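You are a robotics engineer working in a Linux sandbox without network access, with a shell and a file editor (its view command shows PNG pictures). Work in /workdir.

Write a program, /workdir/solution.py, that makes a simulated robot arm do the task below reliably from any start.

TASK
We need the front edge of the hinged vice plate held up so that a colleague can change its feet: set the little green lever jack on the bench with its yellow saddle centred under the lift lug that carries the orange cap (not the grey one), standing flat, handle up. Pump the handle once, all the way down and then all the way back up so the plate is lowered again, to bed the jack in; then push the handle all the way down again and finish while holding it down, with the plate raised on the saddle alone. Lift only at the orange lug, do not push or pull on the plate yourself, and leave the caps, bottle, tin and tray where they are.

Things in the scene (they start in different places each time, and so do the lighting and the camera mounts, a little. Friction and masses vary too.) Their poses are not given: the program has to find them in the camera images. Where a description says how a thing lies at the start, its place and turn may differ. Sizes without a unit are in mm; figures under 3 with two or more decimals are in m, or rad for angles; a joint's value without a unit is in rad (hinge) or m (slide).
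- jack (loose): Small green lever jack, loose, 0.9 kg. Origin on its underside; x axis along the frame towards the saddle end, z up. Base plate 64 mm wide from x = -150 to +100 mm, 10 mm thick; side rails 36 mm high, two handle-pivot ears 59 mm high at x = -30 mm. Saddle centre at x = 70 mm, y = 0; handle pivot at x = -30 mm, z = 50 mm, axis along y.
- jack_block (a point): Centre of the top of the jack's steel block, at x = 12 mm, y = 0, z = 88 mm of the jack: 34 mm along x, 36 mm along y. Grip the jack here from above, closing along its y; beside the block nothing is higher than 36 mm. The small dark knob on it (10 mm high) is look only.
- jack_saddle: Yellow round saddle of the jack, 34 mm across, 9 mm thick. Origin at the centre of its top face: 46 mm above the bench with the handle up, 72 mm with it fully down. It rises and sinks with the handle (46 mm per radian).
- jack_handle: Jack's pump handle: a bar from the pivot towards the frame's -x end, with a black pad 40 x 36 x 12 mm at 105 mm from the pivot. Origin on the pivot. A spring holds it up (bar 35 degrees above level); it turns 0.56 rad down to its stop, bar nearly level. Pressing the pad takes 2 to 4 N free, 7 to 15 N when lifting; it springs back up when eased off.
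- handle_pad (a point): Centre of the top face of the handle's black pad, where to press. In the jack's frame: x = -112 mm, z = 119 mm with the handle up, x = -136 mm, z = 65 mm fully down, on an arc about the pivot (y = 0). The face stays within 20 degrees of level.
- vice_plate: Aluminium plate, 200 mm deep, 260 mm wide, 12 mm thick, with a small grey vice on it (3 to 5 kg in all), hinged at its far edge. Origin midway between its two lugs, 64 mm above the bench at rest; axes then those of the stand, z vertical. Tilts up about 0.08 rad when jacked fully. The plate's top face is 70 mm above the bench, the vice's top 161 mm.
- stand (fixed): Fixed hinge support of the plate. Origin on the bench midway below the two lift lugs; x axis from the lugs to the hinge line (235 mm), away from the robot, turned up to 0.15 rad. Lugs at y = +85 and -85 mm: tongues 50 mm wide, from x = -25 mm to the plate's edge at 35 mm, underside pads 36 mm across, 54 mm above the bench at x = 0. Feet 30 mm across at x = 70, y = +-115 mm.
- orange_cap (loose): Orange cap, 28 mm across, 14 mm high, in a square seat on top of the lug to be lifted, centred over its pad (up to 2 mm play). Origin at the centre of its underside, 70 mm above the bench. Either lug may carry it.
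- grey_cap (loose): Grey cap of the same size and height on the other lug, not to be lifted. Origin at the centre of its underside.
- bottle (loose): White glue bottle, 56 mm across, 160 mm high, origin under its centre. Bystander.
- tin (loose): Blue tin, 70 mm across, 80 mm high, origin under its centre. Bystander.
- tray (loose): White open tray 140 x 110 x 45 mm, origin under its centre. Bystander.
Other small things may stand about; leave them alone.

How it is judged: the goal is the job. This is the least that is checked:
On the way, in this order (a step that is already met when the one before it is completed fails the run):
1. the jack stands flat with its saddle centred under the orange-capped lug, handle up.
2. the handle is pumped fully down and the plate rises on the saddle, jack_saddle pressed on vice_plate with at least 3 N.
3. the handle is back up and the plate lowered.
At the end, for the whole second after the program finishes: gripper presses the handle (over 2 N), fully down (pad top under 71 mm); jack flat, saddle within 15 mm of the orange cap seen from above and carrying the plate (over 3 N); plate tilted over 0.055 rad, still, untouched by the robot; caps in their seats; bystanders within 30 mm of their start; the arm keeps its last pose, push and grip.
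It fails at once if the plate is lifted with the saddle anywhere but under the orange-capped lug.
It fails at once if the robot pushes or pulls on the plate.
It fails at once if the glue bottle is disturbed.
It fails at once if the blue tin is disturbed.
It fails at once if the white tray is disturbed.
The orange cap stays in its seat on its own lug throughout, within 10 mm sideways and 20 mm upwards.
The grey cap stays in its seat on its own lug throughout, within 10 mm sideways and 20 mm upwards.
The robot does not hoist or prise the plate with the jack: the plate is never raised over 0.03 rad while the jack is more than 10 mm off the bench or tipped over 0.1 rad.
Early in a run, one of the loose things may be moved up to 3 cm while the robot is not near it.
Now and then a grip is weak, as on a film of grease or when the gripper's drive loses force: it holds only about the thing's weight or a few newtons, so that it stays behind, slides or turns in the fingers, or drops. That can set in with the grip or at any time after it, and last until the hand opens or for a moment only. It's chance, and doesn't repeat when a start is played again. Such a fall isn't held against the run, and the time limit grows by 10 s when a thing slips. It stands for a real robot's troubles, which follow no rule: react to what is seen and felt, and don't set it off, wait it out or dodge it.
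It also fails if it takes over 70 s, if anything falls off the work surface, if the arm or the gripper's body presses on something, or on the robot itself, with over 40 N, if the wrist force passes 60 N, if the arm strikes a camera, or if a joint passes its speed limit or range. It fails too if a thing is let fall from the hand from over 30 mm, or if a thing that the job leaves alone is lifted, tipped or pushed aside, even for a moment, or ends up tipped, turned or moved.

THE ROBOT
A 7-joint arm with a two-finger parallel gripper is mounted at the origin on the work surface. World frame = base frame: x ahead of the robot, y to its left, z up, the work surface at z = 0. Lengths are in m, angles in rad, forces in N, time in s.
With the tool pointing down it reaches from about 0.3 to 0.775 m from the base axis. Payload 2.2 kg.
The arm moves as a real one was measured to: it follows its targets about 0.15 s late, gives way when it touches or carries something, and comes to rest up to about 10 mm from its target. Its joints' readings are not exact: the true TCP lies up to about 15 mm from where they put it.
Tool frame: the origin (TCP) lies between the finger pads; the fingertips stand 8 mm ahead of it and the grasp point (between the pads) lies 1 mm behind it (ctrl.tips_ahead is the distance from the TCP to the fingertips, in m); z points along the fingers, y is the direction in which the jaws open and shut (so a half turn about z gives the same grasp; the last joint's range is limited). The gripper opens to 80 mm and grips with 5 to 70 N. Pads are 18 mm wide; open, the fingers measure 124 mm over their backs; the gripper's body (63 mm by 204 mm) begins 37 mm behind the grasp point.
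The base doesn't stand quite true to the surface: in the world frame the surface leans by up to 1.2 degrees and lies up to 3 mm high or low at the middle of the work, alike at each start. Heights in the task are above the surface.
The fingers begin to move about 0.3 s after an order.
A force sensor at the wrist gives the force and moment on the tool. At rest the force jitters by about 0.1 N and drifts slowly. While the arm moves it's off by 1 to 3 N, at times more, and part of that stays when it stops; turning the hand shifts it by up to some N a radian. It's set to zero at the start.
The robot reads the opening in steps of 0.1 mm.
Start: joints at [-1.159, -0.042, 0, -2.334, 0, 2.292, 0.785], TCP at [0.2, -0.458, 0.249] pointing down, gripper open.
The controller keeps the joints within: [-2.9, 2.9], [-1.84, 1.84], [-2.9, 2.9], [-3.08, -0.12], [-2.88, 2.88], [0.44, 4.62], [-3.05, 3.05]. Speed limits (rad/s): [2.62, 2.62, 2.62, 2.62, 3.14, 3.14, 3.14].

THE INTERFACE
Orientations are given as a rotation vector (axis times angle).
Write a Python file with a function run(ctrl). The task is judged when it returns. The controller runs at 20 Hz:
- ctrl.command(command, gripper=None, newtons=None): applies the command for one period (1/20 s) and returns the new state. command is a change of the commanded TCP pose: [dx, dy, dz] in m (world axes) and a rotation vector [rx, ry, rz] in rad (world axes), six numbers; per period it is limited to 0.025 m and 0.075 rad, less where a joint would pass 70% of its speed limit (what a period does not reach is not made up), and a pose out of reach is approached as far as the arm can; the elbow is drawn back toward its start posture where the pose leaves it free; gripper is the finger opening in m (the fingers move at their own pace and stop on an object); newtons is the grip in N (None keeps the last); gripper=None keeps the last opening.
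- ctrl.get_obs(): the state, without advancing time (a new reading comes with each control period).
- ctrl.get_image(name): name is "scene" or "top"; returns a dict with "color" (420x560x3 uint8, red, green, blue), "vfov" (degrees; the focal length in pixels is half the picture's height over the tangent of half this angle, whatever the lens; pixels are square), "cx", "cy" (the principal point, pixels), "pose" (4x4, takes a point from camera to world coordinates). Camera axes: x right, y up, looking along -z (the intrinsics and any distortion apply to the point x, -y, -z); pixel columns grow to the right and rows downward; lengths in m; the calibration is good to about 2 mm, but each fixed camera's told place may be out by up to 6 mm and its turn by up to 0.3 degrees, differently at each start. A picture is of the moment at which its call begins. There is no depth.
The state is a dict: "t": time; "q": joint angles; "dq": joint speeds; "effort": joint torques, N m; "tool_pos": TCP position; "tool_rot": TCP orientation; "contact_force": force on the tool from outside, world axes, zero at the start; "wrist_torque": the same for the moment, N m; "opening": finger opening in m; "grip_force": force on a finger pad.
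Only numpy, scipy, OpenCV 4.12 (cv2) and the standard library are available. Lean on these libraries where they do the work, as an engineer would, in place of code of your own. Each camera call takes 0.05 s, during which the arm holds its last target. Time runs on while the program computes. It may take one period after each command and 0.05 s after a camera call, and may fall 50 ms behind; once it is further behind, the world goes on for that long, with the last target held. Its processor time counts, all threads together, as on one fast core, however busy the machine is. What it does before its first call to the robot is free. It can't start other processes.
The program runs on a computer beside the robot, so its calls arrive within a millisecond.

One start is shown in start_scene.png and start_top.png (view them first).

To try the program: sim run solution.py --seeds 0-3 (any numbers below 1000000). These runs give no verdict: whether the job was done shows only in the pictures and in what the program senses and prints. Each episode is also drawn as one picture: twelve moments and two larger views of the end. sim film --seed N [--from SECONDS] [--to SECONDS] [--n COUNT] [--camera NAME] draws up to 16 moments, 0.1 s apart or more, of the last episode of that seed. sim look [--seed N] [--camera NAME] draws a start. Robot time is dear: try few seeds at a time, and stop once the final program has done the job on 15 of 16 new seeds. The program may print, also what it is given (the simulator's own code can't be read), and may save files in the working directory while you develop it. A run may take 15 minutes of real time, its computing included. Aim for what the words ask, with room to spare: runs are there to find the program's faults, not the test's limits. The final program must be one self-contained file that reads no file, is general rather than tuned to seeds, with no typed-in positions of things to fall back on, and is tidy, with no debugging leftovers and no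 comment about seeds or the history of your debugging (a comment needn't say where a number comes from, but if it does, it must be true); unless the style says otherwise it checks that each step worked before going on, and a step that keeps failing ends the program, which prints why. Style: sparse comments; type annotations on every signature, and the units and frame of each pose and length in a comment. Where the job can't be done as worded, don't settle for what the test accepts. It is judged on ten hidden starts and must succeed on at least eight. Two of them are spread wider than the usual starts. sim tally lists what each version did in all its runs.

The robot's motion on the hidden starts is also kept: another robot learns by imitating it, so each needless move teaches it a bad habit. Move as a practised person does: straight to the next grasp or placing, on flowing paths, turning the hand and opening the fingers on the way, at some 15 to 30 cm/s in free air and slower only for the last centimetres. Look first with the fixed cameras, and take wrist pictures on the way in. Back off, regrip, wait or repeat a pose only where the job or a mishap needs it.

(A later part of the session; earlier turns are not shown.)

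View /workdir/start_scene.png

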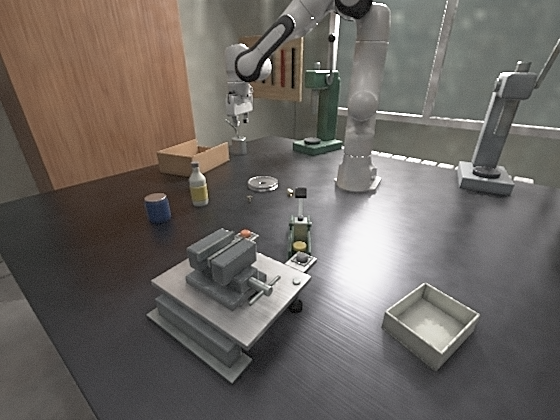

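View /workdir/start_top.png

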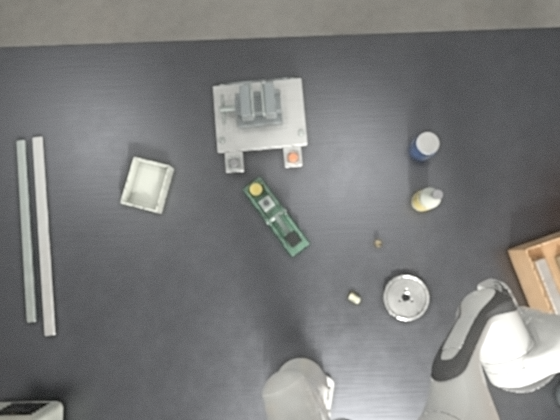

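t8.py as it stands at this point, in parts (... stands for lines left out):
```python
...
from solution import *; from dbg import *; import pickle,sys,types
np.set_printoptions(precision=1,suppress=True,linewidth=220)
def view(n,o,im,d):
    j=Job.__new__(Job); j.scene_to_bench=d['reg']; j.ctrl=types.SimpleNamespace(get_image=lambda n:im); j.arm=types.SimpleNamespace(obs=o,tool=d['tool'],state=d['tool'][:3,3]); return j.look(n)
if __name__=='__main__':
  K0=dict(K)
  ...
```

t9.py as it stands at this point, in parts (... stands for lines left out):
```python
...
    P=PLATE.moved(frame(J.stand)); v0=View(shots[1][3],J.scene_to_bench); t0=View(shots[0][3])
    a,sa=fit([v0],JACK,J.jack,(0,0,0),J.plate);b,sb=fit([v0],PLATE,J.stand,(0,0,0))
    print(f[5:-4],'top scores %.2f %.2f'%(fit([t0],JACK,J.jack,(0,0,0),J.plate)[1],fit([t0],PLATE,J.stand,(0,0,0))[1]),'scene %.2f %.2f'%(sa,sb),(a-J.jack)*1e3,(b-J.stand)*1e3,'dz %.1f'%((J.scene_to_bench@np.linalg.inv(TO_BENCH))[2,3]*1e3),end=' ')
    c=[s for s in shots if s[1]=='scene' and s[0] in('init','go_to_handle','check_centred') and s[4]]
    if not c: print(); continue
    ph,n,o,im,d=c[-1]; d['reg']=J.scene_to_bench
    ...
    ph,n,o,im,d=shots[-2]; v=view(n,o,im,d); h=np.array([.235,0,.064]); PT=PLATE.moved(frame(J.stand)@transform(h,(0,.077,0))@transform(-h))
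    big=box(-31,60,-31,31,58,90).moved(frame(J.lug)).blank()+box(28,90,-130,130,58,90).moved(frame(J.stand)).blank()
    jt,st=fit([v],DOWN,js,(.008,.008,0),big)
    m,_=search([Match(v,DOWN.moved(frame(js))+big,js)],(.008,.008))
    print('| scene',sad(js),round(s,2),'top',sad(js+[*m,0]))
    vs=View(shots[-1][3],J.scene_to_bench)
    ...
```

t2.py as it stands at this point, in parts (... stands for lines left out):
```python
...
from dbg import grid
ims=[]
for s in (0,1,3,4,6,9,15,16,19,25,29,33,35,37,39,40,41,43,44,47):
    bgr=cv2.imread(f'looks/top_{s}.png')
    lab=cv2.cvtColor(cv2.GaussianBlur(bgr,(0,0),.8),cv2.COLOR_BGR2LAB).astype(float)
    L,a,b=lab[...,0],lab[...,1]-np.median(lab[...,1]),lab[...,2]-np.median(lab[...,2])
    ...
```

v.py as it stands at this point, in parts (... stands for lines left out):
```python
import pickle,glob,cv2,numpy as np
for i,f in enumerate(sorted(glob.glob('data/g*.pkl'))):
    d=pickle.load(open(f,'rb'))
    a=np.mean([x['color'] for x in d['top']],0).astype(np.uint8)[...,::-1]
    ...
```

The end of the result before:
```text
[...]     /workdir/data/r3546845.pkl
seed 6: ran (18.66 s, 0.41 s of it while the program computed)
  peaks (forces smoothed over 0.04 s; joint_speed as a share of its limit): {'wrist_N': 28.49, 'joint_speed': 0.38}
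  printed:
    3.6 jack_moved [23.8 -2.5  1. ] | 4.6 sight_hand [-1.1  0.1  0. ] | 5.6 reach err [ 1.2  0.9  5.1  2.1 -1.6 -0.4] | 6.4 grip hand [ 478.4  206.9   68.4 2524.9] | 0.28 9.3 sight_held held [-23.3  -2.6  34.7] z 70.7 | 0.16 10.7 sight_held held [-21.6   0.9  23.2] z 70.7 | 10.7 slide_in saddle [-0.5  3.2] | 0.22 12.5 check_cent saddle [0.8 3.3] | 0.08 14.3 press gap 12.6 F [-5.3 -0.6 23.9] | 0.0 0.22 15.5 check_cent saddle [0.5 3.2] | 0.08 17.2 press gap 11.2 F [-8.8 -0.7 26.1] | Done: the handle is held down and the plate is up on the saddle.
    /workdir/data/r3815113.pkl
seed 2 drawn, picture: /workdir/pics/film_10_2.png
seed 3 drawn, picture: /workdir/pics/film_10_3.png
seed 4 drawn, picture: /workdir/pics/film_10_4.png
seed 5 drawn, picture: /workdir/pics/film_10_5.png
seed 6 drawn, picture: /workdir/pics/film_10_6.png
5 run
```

```bash
cd /workdir; export OPENBLAS_NUM_THREADS=1; F="data/r3538770.pkl data/r3679783.pkl data/r3452615.pkl data/r3546845.pkl data/r3815113.pkl"; python3 t9.py $F; python3 plot.py data/r3538770.pkl
cat > t10.py <<'E'
from t9 import *
ims=[]
for f in sys.argv[1:]:
    log,shots=pickle.load(open(f,'rb')); k=0; print(f)
    c=[s for s in shots if s[1]=='scene' and s[0] in('sight_held_jack','init') and s[4]]
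    for i,(ph,n,o,im,d) in enumerate(c):
        v=view(n,o,im,d); P=PLATE.moved(frame(d['stand'])); oc=P.blank()+HAND.moved(d['tool'])
        jj,sj=fit([v],JACK,d['jack'],(.02,.02,.04),oc);jj,sj=fit([v],JACK,jj,(.0,.0,.04),oc); sad=lambda j:apply(np.linalg.inv(frame(d['lug']))@frame(j),[.07,0,0])[:2]*1e3
        ray=(jj[:2]-v.camera[:2,3]);ray/=np.linalg.norm(ray);m=Match(v,JACK.moved(frame(jj))+oc,jj)
        print(ph[:5],round(m.size),round(sj,2),'guess',sad(d['jack']),'fit',sad(jj),round(jj[2]-d['jack'][2],3),(agreement([m],np.outer(np.arange(-21,22,3)/1e3,ray))*100).round())
        if i in(0,len(c)-3,len(c)-2) and len(ims)<9: ims.append(draw(v,[JACK.moved(frame(jj)),P],[*jj[:2],.05],(54,42),6,oc))
grid(ims,3,'pics/z2.png')
E
python3 t10.py data/r3538770.pkl data/r3815113.pkl data/r3452615.pkl data/r3679783.pkl data/r3546845.pkl
```

View /workdir/pics/z.png

View /workdir/pics/z2.png

View /workdir/pics/p.png

```text
r3538770 top scores 0.59 0.58 scene 0.35 0.41 [ -0.6  -0.5 -14. ] [ 0.6  1.1 -1.5] dz 6.2 | scene [-2.8 -7.3] 0.22 top [-1.9 -9.1]
r3679783 top scores 0.58 0.56 scene 0.31 0.50 [1.6 1.2 5.7] [-0.1 -0.2  0.4] dz 1.9 | scene [ 3.3 -0.4] 0.3 top [4.1 1.2]
r3452615 top scores 0.59 0.60 scene 0.32 0.52 [-0.2  0.3  4. ] [ 0.3 -0.5  2.3] dz -4.3 | scene [1.1 1.1] 0.25 top [2.8 2.8]
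r3546845 top scores 0.62 0.65 scene 0.40 0.49 [-0.8 -0.1 10.5] [ 0.2  0.4 -3.5] dz -4.6 | scene [ 0.4 -1.7] 0.35 top [2.6 1.1]
r3815113 top scores 0.61 0.62 scene 0.34 0.42 [ 0.2  0.7 14.3] [ 0.4 -1.2  8.4] dz 1.3 | scene [0.5 3.2] 0.22 top [2.7 3.7]
data/r3538770.pkl
sight 123 0.29 guess [-38.7  50.1] fit [-39.5  50.6] 0.032 [15. 19. 21. 22. 24. 26. 28. 29. 27. 23. 20. 17. 13. 10.  7.]
sight 101 0.25 guess [-1.1  0.9] fit [3.3 6.5] 0.03 [11. 13. 16. 18. 19. 21. 23. 25. 24. 21. 16. 12.  9.  7.  6.]
sight 99 0.26 guess [ 3.1 -0.6] fit [ 1.2 -3.7] -0.039 [ 9. 11. 14. 18. 22. 24. 25. 26. 25. 23. 20. 15. 12. 10.  8.]
init 111 0.24 guess [ 1.2 -3.7] fit [-1.5 -4.4] -0.006 [ 7. 10. 13. 17. 20. 22. 23. 24. 22. 20. 17. 13. 10.  8.  6.]
init 108 0.22 guess [-1.5 -4.4] fit [-2.8 -7.3] -0.044 [ 7. 10. 13. 16. 18. 19. 20. 22. 21. 19. 17. 13. 10.  6.  4.]
data/r3815113.pkl
sight 86 0.28 guess [-61.7  -8. ] fit [-74.8  -9. ] 0.035 [ 0.  4.  8. 12. 15. 19. 25. 29. 27. 23. 21. 17. 11.  7.  5.]
sight 74 0.16 guess [-1.9  0.3] fit [-0.5  3.2] -0.011 [ 4.  5.  7.  9. 11. 11. 14. 16. 12.  9.  8.  6.  4.  5.  5.]
init 153 0.22 guess [-0.5  3.2] fit [0.8 3.3] -0.01 [ 5.  8. 11. 13. 15. 16. 19. 22. 20. 17. 13. 10.  7.  5.  4.]
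init 152 0.22 guess [0.8 3.3] fit [0.5 3.2] 0.001 [ 6.  8. 11. 13. 15. 16. 19. 22. 20. 17. 13. 11.  8.  7.  5.]
data/r3452615.pkl
sight 118 0.33 guess [-60.3   6.2] fit [-76.2   7.6] 0.015 [14. 19. 23. 25. 27. 30. 32. 34. 32. 27. 22. 17. 13. 11.  8.]
sight 110 0.22 guess [-1.8 -0.4] fit [-0.5 -0.6] -0.025 [ 9. 12. 14. 16. 17. 19. 21. 22. 20. 16. 12.  9.  7.  5.  4.]
init 147 0.24 guess [-0.5 -0.6] fit [1.3 0.8] 0.014 [ 8. 11. 15. 19. 21. 22. 23. 24. 22. 18. 13. 11. 10.  8.  6.]
init 145 0.25 guess [1.3 0.8] fit [1.1 1.1] -0.0 [ 8. 11. 14. 18. 21. 22. 24. 25. 23. 19. 14. 12. 10.  8.  6.]
data/r3679783.pkl
sight 107 0.36 guess [-56.8   2.4] fit [-55.5   6.9] 0.043 [ 8. 13. 19. 23. 27. 30. 33. 36. 33. 29. 24. 21. 16. 11.  8.]
sight 79 0.27 guess [-1.8 -0.4] fit [-3.8 -2.6] -0.014 [13. 17. 20. 20. 19. 21. 25. 27. 25. 19. 14. 12. 10.  6.  5.]
sight 79 0.26 guess [ 0.7 -1.6] fit [-0.2 -2. ] -0.0 [12. 17. 20. 20. 19. 20. 24. 26. 24. 19. 15. 13. 10.  7.  5.]
init 137 0.3 guess [-0.2 -2. ] fit [ 3.3 -0.3] -0.014 [ 8. 11. 15. 20. 22. 25. 28. 30. 28. 24. 18. 14. 11.  8.  6.]
init 135 0.3 guess [ 3.3 -0.3] fit [ 3.3 -0.4] 0.001 [ 8. 12. 16. 20. 23. 26. 28. 30. 28. 24. 19. 15. 12. 10.  8.]
data/r3546845.pkl
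sight 111 0.39 guess [-59.7  -2.4] fit [-65.    0.5] -0.003 [11. 16. 23. 28. 31. 33. 37. 39. 37. 32. 25. 18. 14. 12. 10.]
sight 103 0.32 guess [-1.7  0.1] fit [-1.6 -2.3] -0.003 [13. 18. 21. 21. 20. 24. 29. 32. 28. 19. 14. 15. 12.  5.  3.]
init 164 0.35 guess [-1.6 -2.3] fit [ 0.4 -1.5] -0.0 [ 9. 14. 18. 21. 24. 29. 33. 35. 33. 26. 20. 17. 14. 10.  8.]
init 162 0.35 guess [ 0.4 -1.5] fit [ 0.4 -1.7] -0.003 [ 9. 14. 17. 20. 24. 29. 32. 35. 33. 27. 21. 17. 14. 10.  8.]
```

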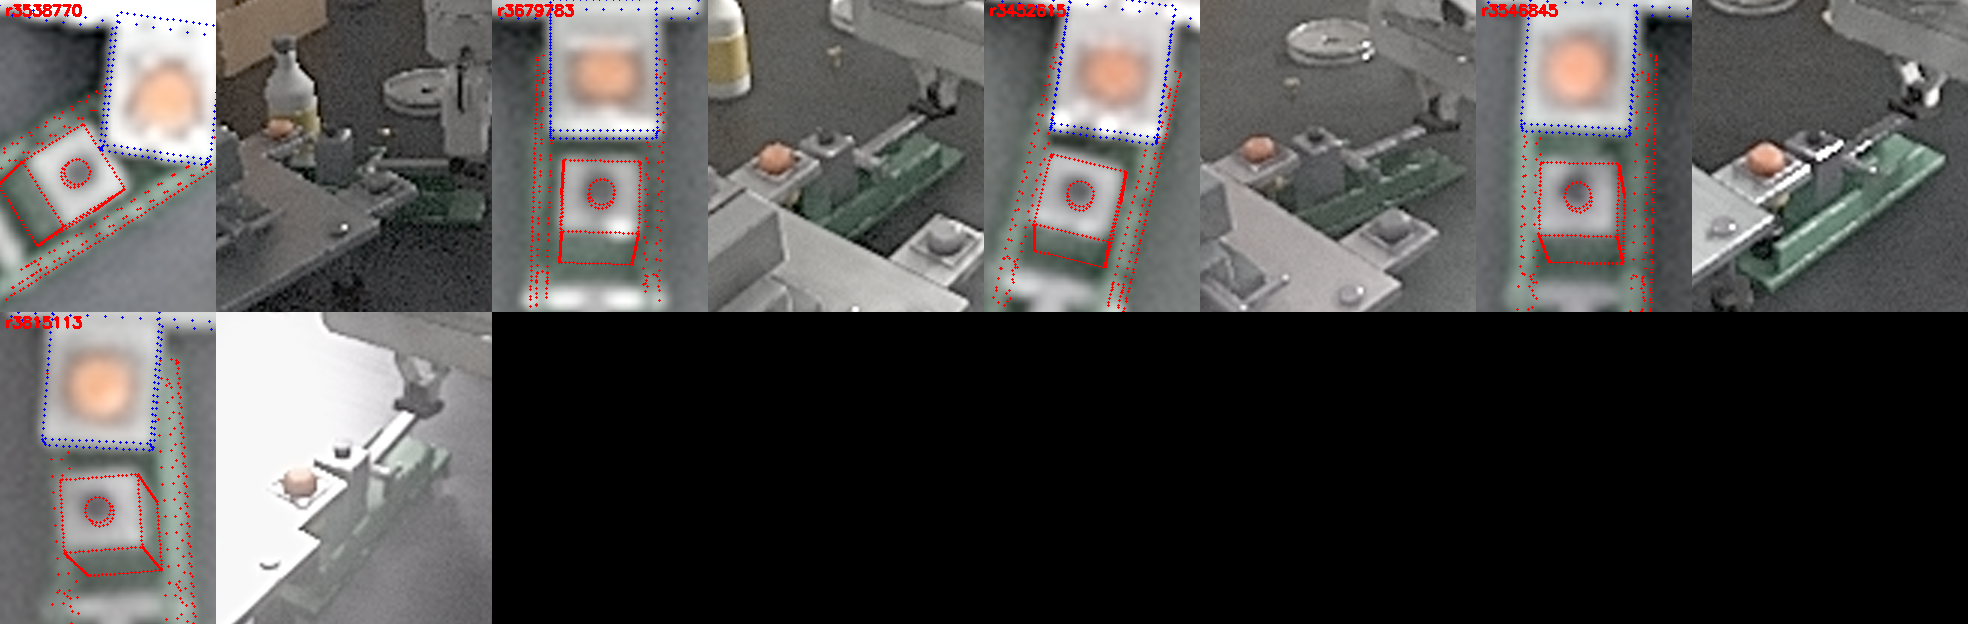

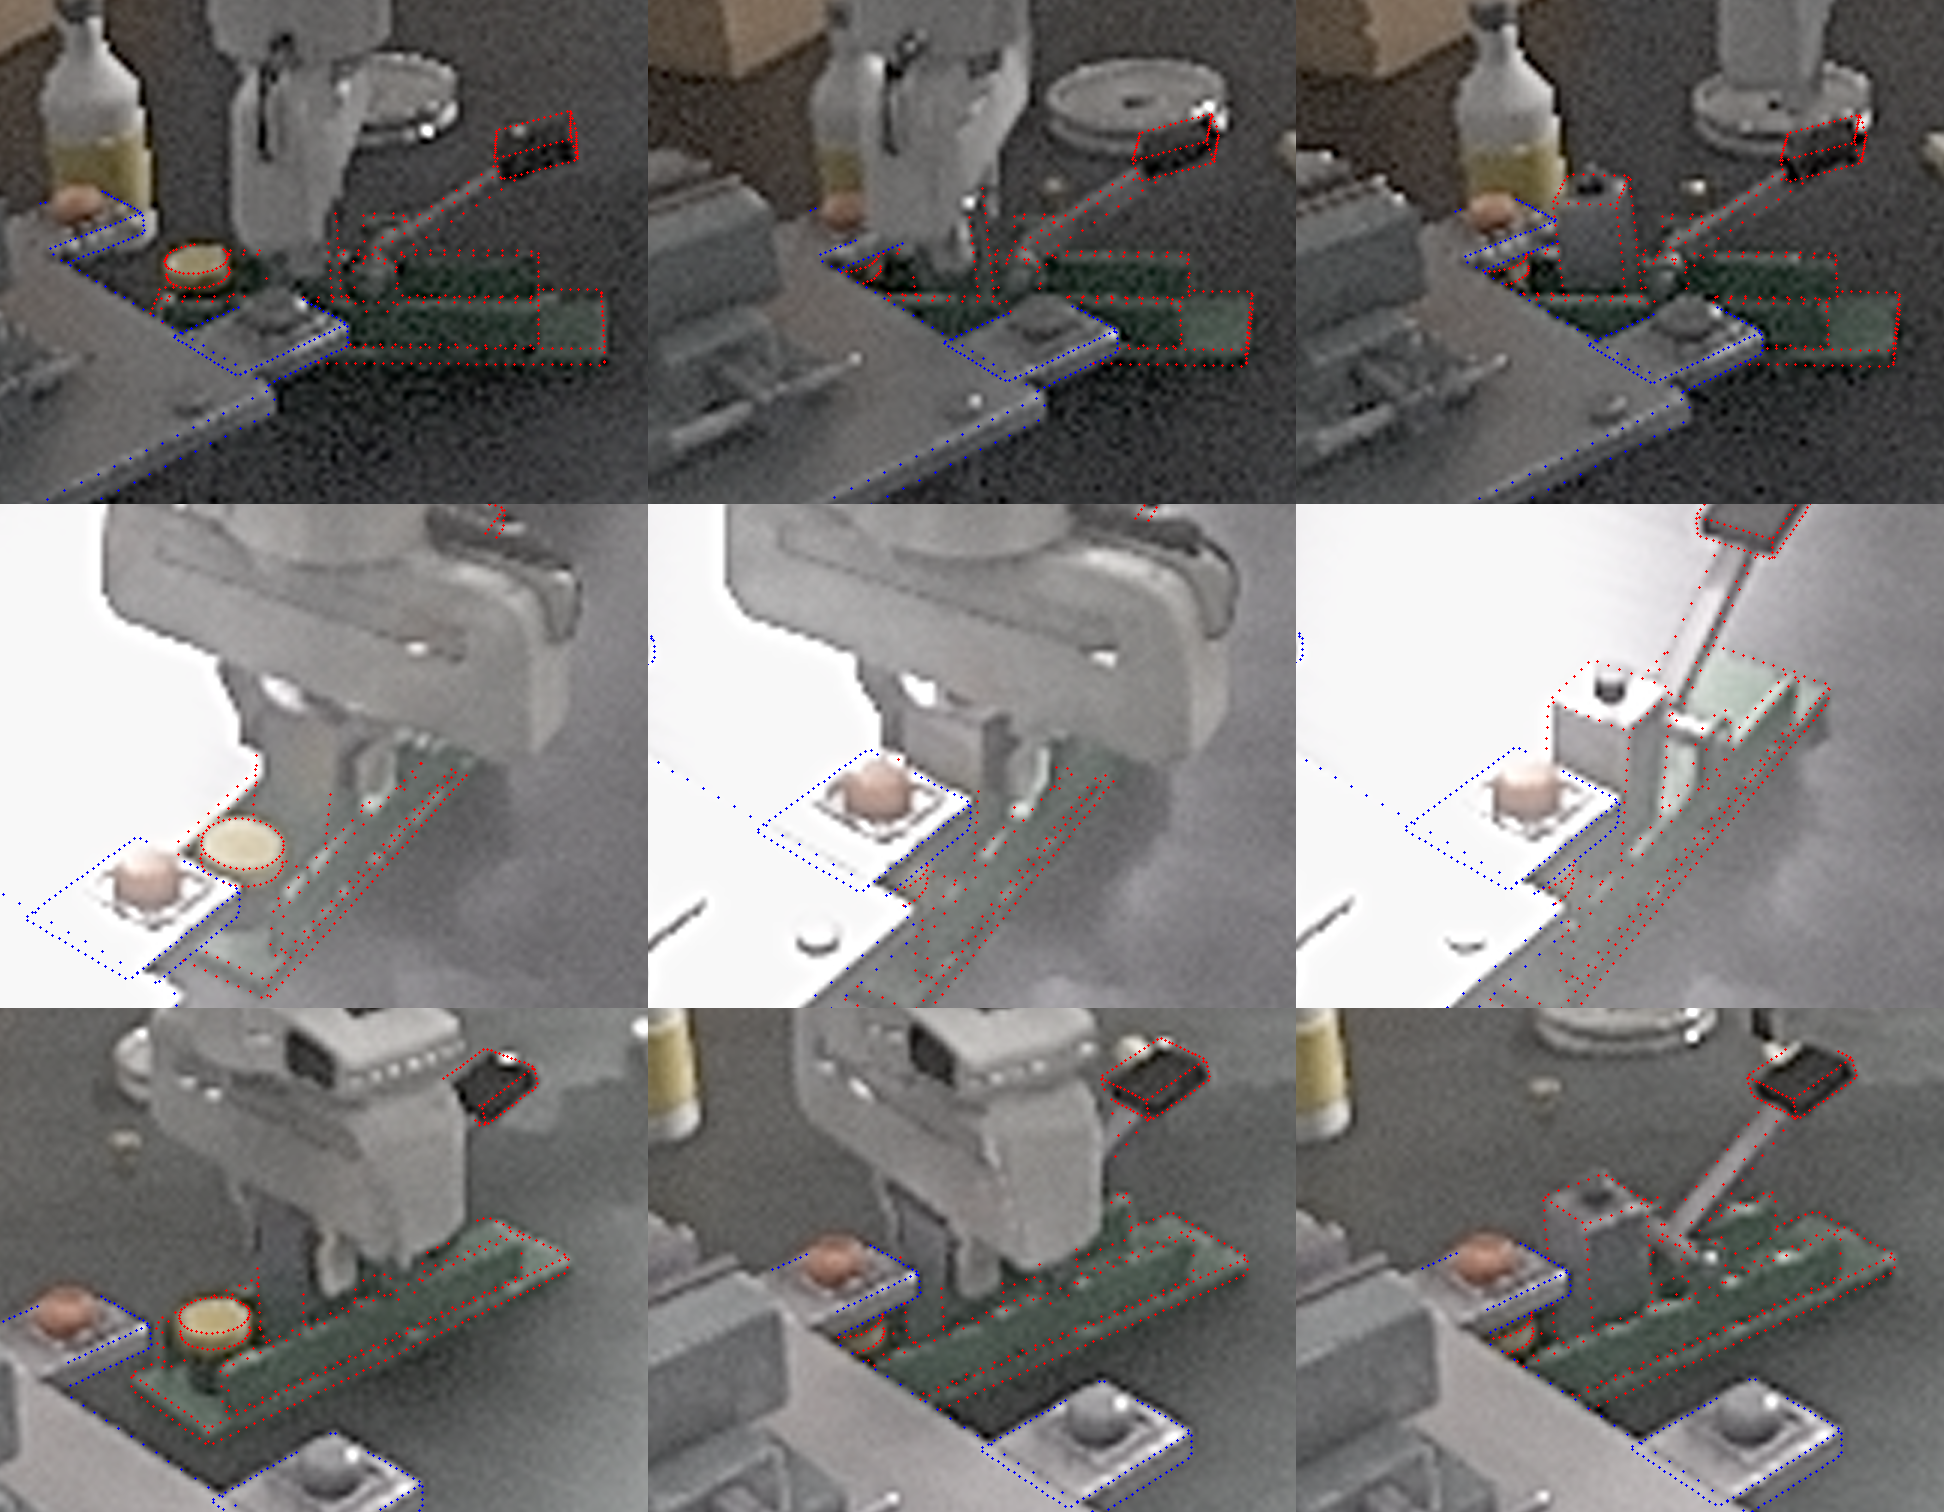

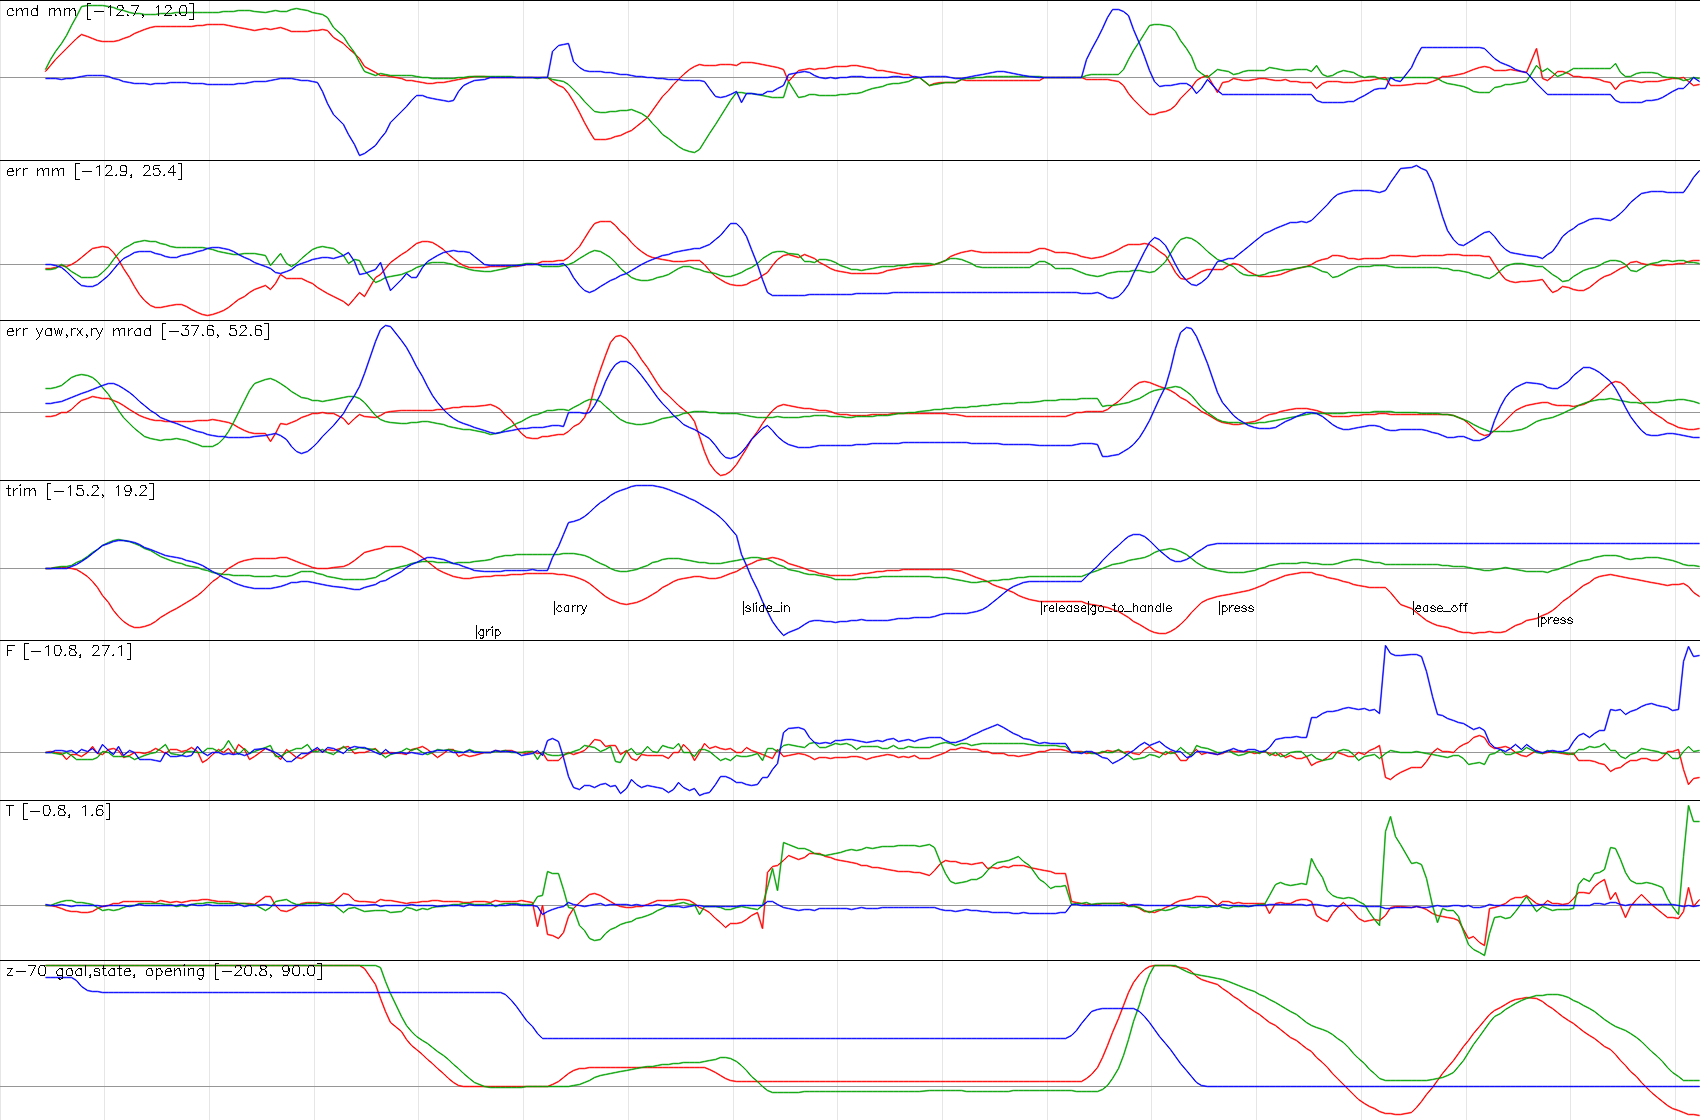

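```bash
cd /workdir; python3 - <<'E'
from ed import *
rep("K=dict(dil=5,eps=.3,side=1.2,g=.5,y=1.5,dens=1.5,inner=.5)\n","")
rep("np.ones((K['dil'], K['dil']))","np.ones((5, 5))");rep("K['eps']","0.3");rep("K['side'] / 1e3","1.2e-3");rep("K['inner']","0.5");rep("[K['g'], K['y']]","[0.5, 1.5]")
rep(""" / K['dens']
        share = 1 / (1 - spacing / 2)""","""
        share = 1 / (1 - spacing / 3)""")
rep("0.25, 0.14 ","0.25, 0.12 ")
rep("TRIES = 4","TRIES = 5")
rep("BENCH_RISE = 0.0                    # m, world height of the surface at the base axis\n","COVER_BIAS = (-0.0068, 0.0017)      # m (outward, leftward) from below the wrist cover to the TCP\n")
rep("transform((0, 0, BENCH_RISE), BENCH_LEAN)","transform((0, 0, 0), BENCH_LEAN)")
between("def search(","def find_stand(",'''def search(matches: Sequence[Match], span: Sequence[float],
           trust: float = 0.0) -> tuple[Array, float]:
    """Best move within about +-span, and its score; trust is the score that staying put gains."""
    # span and move: (x, y[, yaw[, z]]) in m and rad, bench frame
    step = np.array([0.004, 0.004, 0.04, 0.004])[:len(span)]
    doubt = np.array([0.005, 0.005, 0.03, 0.005])[:len(span)]

    def cost(steps: Array) -> Array:
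        moves = steps * step
        return (trust * np.tanh((moves / doubt) ** 2).sum(-1) - agreement(matches, moves)).squeeze()

    grid = np.array(list(product(*(np.arange(-n, n + 1) for n in np.round(span / step)))))
    start = grid[cost(grid).argmin()]
    simplex = np.vstack([start, start + 0.5 * np.eye(len(span))])
    move = step * minimize(cost, start, method="Nelder-Mead",
                           options={"initial_simplex": simplex, "xatol": 0.04, "fatol": 1e-3}).x
    return move, float(agreement(matches, move)[0])


def fit(view: View, model: Shape, guess: Array, span: Sequence[float],
        others: Shape | None = None, trust: float = 0.0) -> tuple[Array, float]:
    # pose (m, m, rad; bench frame) of the model within about +-span of the guess, and its score
    shape = model.moved(frame(guess))
    move, score = search([Match(view, shape + others if others else shape, guess)], span, trust)
    return guess + move, score


''')
s_=None
import ed,re
ed.s=ed.s.replace("fit([top]","fit(top").replace("fit([view]","fit(view")
# one picture at a time: fold agreement() into Match
between("    def score(","def search(",'''    def score(self, moves: ArrayLike = (0, 0)) -> Array:
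        # moves: rows of (x, y[, yaw[, z]]) in m and rad, bench frame
        moves = np.atleast_2d(np.float32(moves))
        if not self.size:
            return np.zeros(len(moves))
        pixels = self.pixels + moves @ self.slopes[:moves.shape[1]]
        found = cv2.remap(self.field, pixels.reshape(len(moves), -1, 2), None, cv2.INTER_LINEAR)
        return found.reshape(len(moves), -1) @ self.weights / self.size


''')
rep("""def search(matches: Sequence[Match], span: Sequence[float],
           trust""","def search(match: Match, span: Sequence[float], trust")
rep("agreement(matches, ","match.score(");rep("agreement([match], ","match.score(")
rep("search([Match(view, shape + others if others else shape, guess)]","search(Match(view, shape + others if others else shape, guess)")
rep("search([Match(View(scene, self.scene_to_bench), both, pivot)]","search(Match(View(scene, self.scene_to_bench), both, pivot)")
rep("search([match]","search(match")
rep("agreement([Match(scene, s, self.stand)])","Match(scene, s, self.stand).score()")
rep("""    if len(green) < 50:""","""    green = green[green[:, 0] > 0.15]
    if len(green) < 50:""")
between("        for model, pose in ((JACK","        outlines, _ =",'''        known = np.zeros_like(edges)
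        for model, pose in ((JACK, jack), (PLATE, self.stand)):
            hull = cv2.convexHull(top.project(apply(frame(pose), model.points)).astype(np.int32))
            cv2.polylines(cv2.fillConvexPoly(known, hull, 1), [hull], True, 1, 7)
        edges[(known | top.hidden) > 0] = 0
        edges = cv2.morphologyEx(edges, cv2.MORPH_CLOSE, np.ones((5, 5)))
''')
rep("for m in (edges, top.hidden))","for m in (edges, top.hidden * (1 - known)))")
rep("known = self.cans.get(colour, centre)","last = self.cans.get(colour, centre)");rep("apart(centre, known)","apart(centre, last)")
between("        ends = [corner","        path.append(",'''        ends = [corner + leg * radius / max(2 * radius, np.linalg.norm(leg[:3]))
                for leg in (before - corner, after - corner)]
''')
rep('''    def rebase(''','''    def halt(self) -> None:
        """Take where the hand is as its goal, without changing the command."""
        self.goal, self.speed = self.state, 0.0
        self.trim = self.sent - self.goal
        self.goals.clear()

    def rebase(''')
between("    def look(","    def occluders(",'''    def look_scene(self) -> View:
        return View(self.ctrl.get_image("scene"), self.scene_to_bench)

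    def look_top(self) -> View:
        """A top picture in which the arm's rough outline is disregarded."""
        view, q, tool = View(self.ctrl.get_image("top")), self.arm.obs["q"], self.arm.tool
        out, left, up = frame([0, 0, q[0]])[:3, :3].T
        tcp, shoulder = tool[:3, 3], 0.333 * up  # m, bench frame, like the capsules below
        wrist = tcp + 0.21 * up - 0.088 * out
        elbow = shoulder + 0.327 * (np.sin(q[1] + 0.255) * out + np.cos(q[1] + 0.255) * up)
        view.hide(np.zeros(3), shoulder, 0.13)
        view.hide(shoulder, elbow, 0.13)
        view.hide(elbow, wrist, 0.08)
        view.hide(elbow, wrist + 0.07 * left, 0.08)
        view.hide(wrist, tcp + 0.23 * up, 0.06)
        view.hide(tcp + 0.05 * up, tcp + 0.28 * up, 0.055)
        view.hide(*apply(tool, [[0, -0.08, -0.08], [0, 0.08, -0.08]]), 0.052)
        view.hide(*apply(tool, [[0, -0.04, -0.01], [0, 0.04, -0.01]]), 0.035)
        return view

''')
rep('self.look("scene")','self.look_scene()');rep('self.look("top")','self.look_top()')
between("    def sight_hand(","    def jack_moved(",'''    def sight_hand(self) -> None:
        """Measure how far the joint readings are out from the cover on top of the wrist."""
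        arm = self.arm
        top = View(self.ctrl.get_image("top"))
        move, score = search(Match(top, WRIST_COVER.moved(arm.tool), arm.state), (0.028, 0.028))
        if score > 0.45:
            arm.misread[:2] += offset([*move, arm.obs["q"][0]], *COVER_BIAS)[:2]

    def sight_jack(self, view: View, guess: Array, span: Sequence[float] = (0.02, 0.02, 0.04),
                   trust: float = 0.015) -> tuple[Array, float]:
        # the jack's pose (m, m, rad; bench frame) within about +-span of the guess, and its score
        others = self.occluders()
        jack, score = fit(view, JACK, guess, span, others, trust)
        if apart(jack, guess) < 0.005:
            return jack, score
        return fit(view, JACK, jack, (0, 0, 0.04), others, trust)

''')
between("    def grip_place(","    def in_hand(",'''    def hand_yaw(self, near: float) -> float:
        # rad, bench frame: the yaw across the jack that is closest to `near`
        return near + wrap(2 * (self.jack[2] - near)) / 2

    def choose_grip(self, place: Array, yaw: float) -> tuple[Array, float]:
        """Waypoint and opening; close to a lug or the bottle, the hand keeps narrow and high."""
        # place (m, m, rad), yaw (rad) and waypoint (m, m, m, rad): bench frame; opening in m
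        backs = offset(self.jack, GRIP_X + np.array([[-0.01], [0.01]]), np.array([0.034, -0.034]))
        slack = self.obstacles.distance(MIDDLE, backs).min(0)
        left, right = (slack / 2).clip(0.004, 0.016)
        body_room = self.obstacles.gaps(np.array([self.jack, place]))[:, LAYER == HIGH].min()
        self.grip_z = GRIP_Z + (0.011 if slack.min() < 0.009 or body_room < 0.012 else 0.0)
        x, y, _ = offset(self.jack, GRIP_X, (left - right) / 2)
        return np.array([x, y, self.grip_z, self.hand_yaw(yaw)]), BLOCK_WIDTH + left + right

    def way_to(self, target: Array, height: float) -> Array:
        # path from the present goal to a waypoint (m, m, m, rad; bench frame), at height (m) if far
        start = self.arm.goal[:4]
        distance, turn = apart(start, target), abs(start[3] - target[3])
        if distance < 0.02 and turn < 0.3 and self.arm.obs["opening"] > BLOCK_WIDTH + 0.006:
            return np.array([start, target])
        if distance < 0.16 and turn < 0.5:
            height = max(0.12 if distance < 0.06 else 0.155, start[2] - 0.03, target[2])
        rise = [[*start[:2], height, start[3]]] if start[2] < height - 0.015 else []
        return rounded([start, *rise, [*target[:2], height, target[3]], target], 0.07)

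    def reach(self) -> None:
        """Bring the open fingers down around the block, watching the jack on the way."""
        arm = self.arm
        self.obstacles.build()
        place, yaw = choose_place(self.obstacles, self.lug), arm.goal[3]
        if not self.on_lead_in(place):
            _, yaw = plan_carry(self.obstacles, self.jack, place, yaw, holding=False)
        looks = [(0.34, "top"), (0.15, "scene"), (0.1, "hand"), (0.05, "scene")]  # m left to go
        moved = True
        while moved:
            moved = False
            target, opening = self.choose_grip(place, yaw)
            for waypoint, left in arm.along(self.way_to(target, 0.22), 0.28, slow=0.03):
                arm.step(waypoint, opening if left > 0.003 else 0.0, 70)
                for _ in range(20):
                    if 0.02 < left < 0.04 and arm.obs["opening"] < opening - 0.01:
                        arm.step()
                if left > 0.05:
                    self.unloaded = arm.force
                elif arm.force[2] - self.unloaded[2] > 7:
                    arm.halt()
                    self.go(arm.goal[:4] + np.outer([0, 0.035], [0, 0, 1, 0]))
                    raise Mishap("the fingers met something on the way down")
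                if looks and left < looks[0][0]:
                    mark, what = looks.pop(0)
                    if mark - left < 0.04 and self.glance(what):
                        moved = True
                        break

    def glance(self, what: str) -> bool:
        """Take one picture while moving; returns whether the jack has been moved."""
        if what == "hand":
            self.sight_hand()
            return False
        if what == "scene":
            return self.jack_moved(self.look_scene())
        top = self.look_top()
        moved = self.jack_moved(top)
        self.obstacles.update(top, self.jack)
        return moved

    def grip(self) -> Array:
        """Close on the block; returns the jack's place (m, m, rad; bench frame) under the lug."""
        arm = self.arm
        self.obstacles.update(self.look_top(), self.jack)
        self.obstacles.build()
        for _ in range(30):
            arm.step(trimmed=arm.obs["opening"] > BLOCK_WIDTH + 0.008)
            if arm.obs["opening"] < BLOCK_WIDTH + 0.001:
                break
        arm.step(trimmed=0)
        if not self.holding():
            raise Mishap("the fingers did not close on the block")
        state = arm.state
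        along = (self.jack[:2] - state[:2]) @ [np.cos(state[3]), np.sin(state[3])]
        self.held = np.array([along, 0, np.pi * np.round((self.jack[2] - state[3]) / np.pi)])
        arm.lean = offset([0, 0, -state[3]], *state[4:])[:2]
        return choose_place(self.obstacles, self.lug)

    def holding(self) -> bool:
        return abs(self.arm.obs["opening"] - BLOCK_WIDTH) < 0.004

''')
rep("GRIP_Z + heights","self.grip_z + heights");rep("arm.state[2] > GRIP_Z + 0.009","arm.state[2] > self.grip_z + 0.009")
rep('''        self.unloaded = self.arm.force  #''','''        self.grip_z = GRIP_Z            # m, jack frame: height of the present grip
        self.unloaded = self.arm.force  #''')
rep('''if abs(self.arm.obs["opening"] - BLOCK_WIDTH) > 0.004:
            raise Mishap("the jack slipped out of the fingers")
''','''if not self.holding():
            raise Mishap("the jack slipped out of the fingers")
        if self.arm.state[2] < self.grip_z - 0.011:
            raise Mishap("the fingers slid down the block")
''')
rep("arm.trim[2] += JACK_WEIGHT / arm.STIFFNESS / 4","arm.trim[2] += 0.32 * JACK_WEIGHT / arm.STIFFNESS")
between("        self.jack, score = self.sight_jack([self.look_scene()]","    def miss(",'''        jack, score = self.sight_jack(self.look_scene(), self.jack)
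        if score < FAIR_FIT:
            return  # glare: the jack is checked again once the hand is out of the way
        x, y, _ = offset([0, 0, -hand[2]], *(jack - hand)[:2])
        self.jack, self.held = jack, np.array([x, y, jack[2] - hand[2]])
        forward = -x * np.cos(self.held[2]) - GRIP_X  # m, of the fingers along the block
        if abs(y) > 0.016 or not -0.02 < forward < 0.015:
            raise Mishap("the jack is not where the hand should have it")

''')
between("        for _ in range(3):\n            self.slide_home(0.0)","    def realign_hand(",'''        for _ in range(3):
            self.slide_home(0.004)
            expected = self.miss(self.jack)
            self.sight_held_jack()
            if apart(self.miss(self.jack), expected) < 0.005:
                break
        self.slide_home(0.001)
        for _ in range(14):
            if np.linalg.norm(self.miss(self.jack)) > 0.004:
                self.slide_step()

''')
between("        start, above = arm.goal[:4]","        for waypoint, _ in arm.along(path, 0.2",'''        start, above = arm.goal[:4], self.on_arc(PAD_UP[1] + self.tip_gap + 0.03)
        lifted = [*(start if start[2] < above[2] else above)[:2], max(start[2], above[2]), above[3]]
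        path = rounded([start, lifted, above, self.on_arc(above[2] - 0.012)], 0.045)
''')
rep("z, self.arm.goal[3]]","z, self.hand_yaw(self.arm.goal[3])]")
between("    def check_centred(","    def plate_tilt(",'''    def seen_centred(self, scene: View, tolerance: float) -> bool:
        """Whether the jack can be made out; it is a mishap if it stands off the lug's centre."""
        # tolerance in m, between the saddle and the lug's pad seen from above
        jack, score = self.sight_jack(scene, self.jack)
        if score < FAIR_FIT:
            return False
        self.jack, miss = jack, np.linalg.norm(self.miss(jack))
        if miss > tolerance:
            raise Mishap(f"the saddle is {miss * 1e3:.0f} mm off the lug's centre")
        return True

''')
rep("push, speed = 0.0, arm.speed","push, speed, pushes = 0.0, arm.speed, []")
rep('''            push = self.pump_step(-speed)
''','''            push = self.pump_step(-speed)
            pushes.append((arm.state[2], push))
''')
between("        if arm.state[2] > bottom + self.tip_gap + 0.018","        self.tip_gap = arm",'''        if arm.state[2] > bottom + self.tip_gap + 0.015:
            raise Mishap("the handle stopped short")
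        lifting = np.median([push for z, push in pushes if 0.003 < z - arm.state[2] < 0.025])  # N
        if lifting < 6 and self.plate_tilt(self.look_scene()) < 0.055:
            raise Mishap("the handle went down without raising the plate")
''')
rep("and see that the plate has risen","and check that it carries the plate")
between("    def pump(self)","def run(",'''    def pump(self) -> None:
        try:
            self.press()
            self.ease_off()
            scene = self.look_scene()
            if self.plate_tilt(scene) > 0.03:
                raise Failure("the plate did not come down with the handle released")
            self.seen_centred(scene, CENTRED + 0.003)
            self.press()
        except Mishap:
            self.ease_off()
            raise

    def go(self, path: Array) -> None:
        # path: waypoints (m, m, m, rad), bench frame
        for waypoint, _ in self.arm.along(path, 0.25):
            self.arm.step(waypoint)

    def recover(self) -> bool:
        """Set the jack down, let go and find it again; returns whether it is in place after all."""
        arm = self.arm
        for _ in range(25):
            load = arm.obs["contact_force"] - self.unloaded
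            if self.holding() and np.linalg.norm(load) > 3.5:
                arm.trim[:3] += 0.2 * load / arm.STIFFNESS
                arm.step(trimmed=0)
        if arm.obs["opening"] > 0.003:
            self.release()
        arm.halt()
        guesses = [self.jack]
        for pose in reversed(self.trail):
            if apart(pose, guesses[-1]) > 0.025 or abs(pose[2] - guesses[-1][2]) > 0.2:
                guesses.append(pose)
        if self.trail:
            guesses.insert(0, self.in_hand(arm.state))
        scene, self.trail = self.look_scene(), []
        self.jack, score = max((self.sight_jack(scene, guess, (0.024, 0.024, 0.16), 0.0)
                                for guess in guesses[:5]), key=lambda found: found[1])
        if score < GOOD_FIT:
            # Swing the arm out of the top camera's way.
            swing = -0.8 if arm.goal[1] > -0.1 else 0.9  # rad
            bearing = np.arctan2(arm.goal[1], arm.goal[0]) + swing
            aside = np.r_[offset([0, 0, bearing], 0.42)[:2], 0.24, arm.goal[3] + swing]
            self.go(self.way_to(aside, 0.24))
            self.jack = find_jack(self.look_top(), self.plate)
        return bool(np.linalg.norm(self.miss(self.jack)) < CENTRED - 0.001)

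    def set_jack(self) -> None:
        self.reach()
        place = self.grip()
        if not self.on_lead_in(place):
            self.carry(place)
        self.slide_in()
        self.realign_hand()
        self.release()
        self.jack, self.trail = self.in_hand(self.arm.state), []

    def attempt(self, in_place: bool) -> None:
        if not in_place:
            self.set_jack()
        self.go_to_handle()
        if not (in_place or self.seen_centred(self.look_scene(), CENTRED)):
            raise Mishap("the jack cannot be made out under the lug")
        self.pump()


''')
rep('''        along = self.held[0] + GRIP_X * np.cos(self.held[2])
        arm.rebase(offset([0, 0, arm.goal[3]], 0.4 * along, self.held[1])[:2])
''','''        arm.rebase(offset([0, 0, arm.goal[3]], 0.0, self.held[1])[:2])
        self.held[1] = 0.0
''')
rep("job = Job(ctrl)","job, in_place = Job(ctrl), False");rep("job.attempt()","job.attempt(in_place)");rep("job.recover()","in_place = job.recover()")
save()
for f in('t8.py','t9.py','t10.py','harness.py'):
    t=open(f).read()
    t=re.sub(r'fit\(\[(\w+)\]',r'fit(\1',t).replace("return j.look(n)","return j.look_top() if n=='top' else j.look_scene()").replace("search([Match(v,DOWN.moved(frame(js))+big,js)]","search(Match(v,DOWN.moved(frame(js))+big,js)").replace("agreement([m],","m.score(").replace('check_centred','seen_centred')
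    open(f,'w').write(t)
E
cat > t11.py <<'E'
from t9 import *
import time
ims=[]
for f in sorted(glob.glob('data/r*.pkl'))[:4]:
    log,shots=pickle.load(open(f,'rb')); J=init(shots);k=0
    for ph,n,o,im,d in shots:
        if n=='top' and d and ph in('reach','grip'):
            k+=1
            if k in (1,3):
                v=view(n,o,im,d); J.obstacles.update(v,d['jack']); ob=J.obstacles
                a=v.rgb[...,::-1].copy(); a[v.hidden>0,0]=255
                for p in v.project(np.c_[ob.GRID[ob.clutter],np.full(ob.clutter.sum(),.01)]).round().astype(int): cv2.circle(a,tuple(p.tolist()),0,(0,0,255))
                ims.append(a[40:,60:540])
            if k==2: print('cover',search(Match(View(im),WRIST_COVER.moved(d['tool']),d['tool'][:2,3]),(.028,.028)))
for s in (66,183,186,189): ims.append(cv2.resize(cv2.imread(f'looks/top_{s}.png')[90:280,190:430],None,fx=2,fy=2))
grid(ims,4,'pics/z.png')
# planner stress test with the jack put anywhere
nom=pickle.load(open(sorted(glob.glob('data/g*.pkl'))[0],'rb'))['top'][0]; rng=np.random.default_rng(0);n=0;bad=0
for s in range(0,200,3):
    v=View(dict(nom,color=cv2.imread(f'looks/top_{s}.png')[...,::-1].copy()))
    st,lug=find_stand(v); j=find_jack(v,PLATE.moved(frame(st)).blank());ob=Obstacles(st);ob.update(v,j);ob.build();pl=choose_place(ob,lug)
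    for _ in range(14):
        j=rng.uniform([.38,-.22,-np.pi],[.7,.33,np.pi])
        if ob.gaps(j)[LAYER!=OVERHANG].min()<.002: continue
        n+=1
        try:
            r,y=plan_carry(ob,j,pl,-1.16,False); L=np.hypot(*np.diff(r[:,:2],axis=0).T).sum()
            if L>apart(r[0],r[-1])+.2: print(s,'long',round(L,2),j*1e3)
        except Failure: bad+=1; print(s,'fail',j*1e3,lug*1e3,pl[2],[round(ob.gaps(j)[LAYER==l].min()*1e3) for l in range(4)])
print(n,bad)
E
OPENBLAS_NUM_THREADS=1 python3 t11.py
```

View /workdir/pics/z.png

```text
cover (array([-0.,  0.]), 0.6696516871452332)
cover (array([-0.,  0.]), 0.7432950735092163)
cover (array([ 0., -0.]), 0.5835534930229187)
cover (array([ 0., -0.]), 0.7301796078681946)
60 long 0.31 [ 526.1 -194.9 1944.8]
592 0
```

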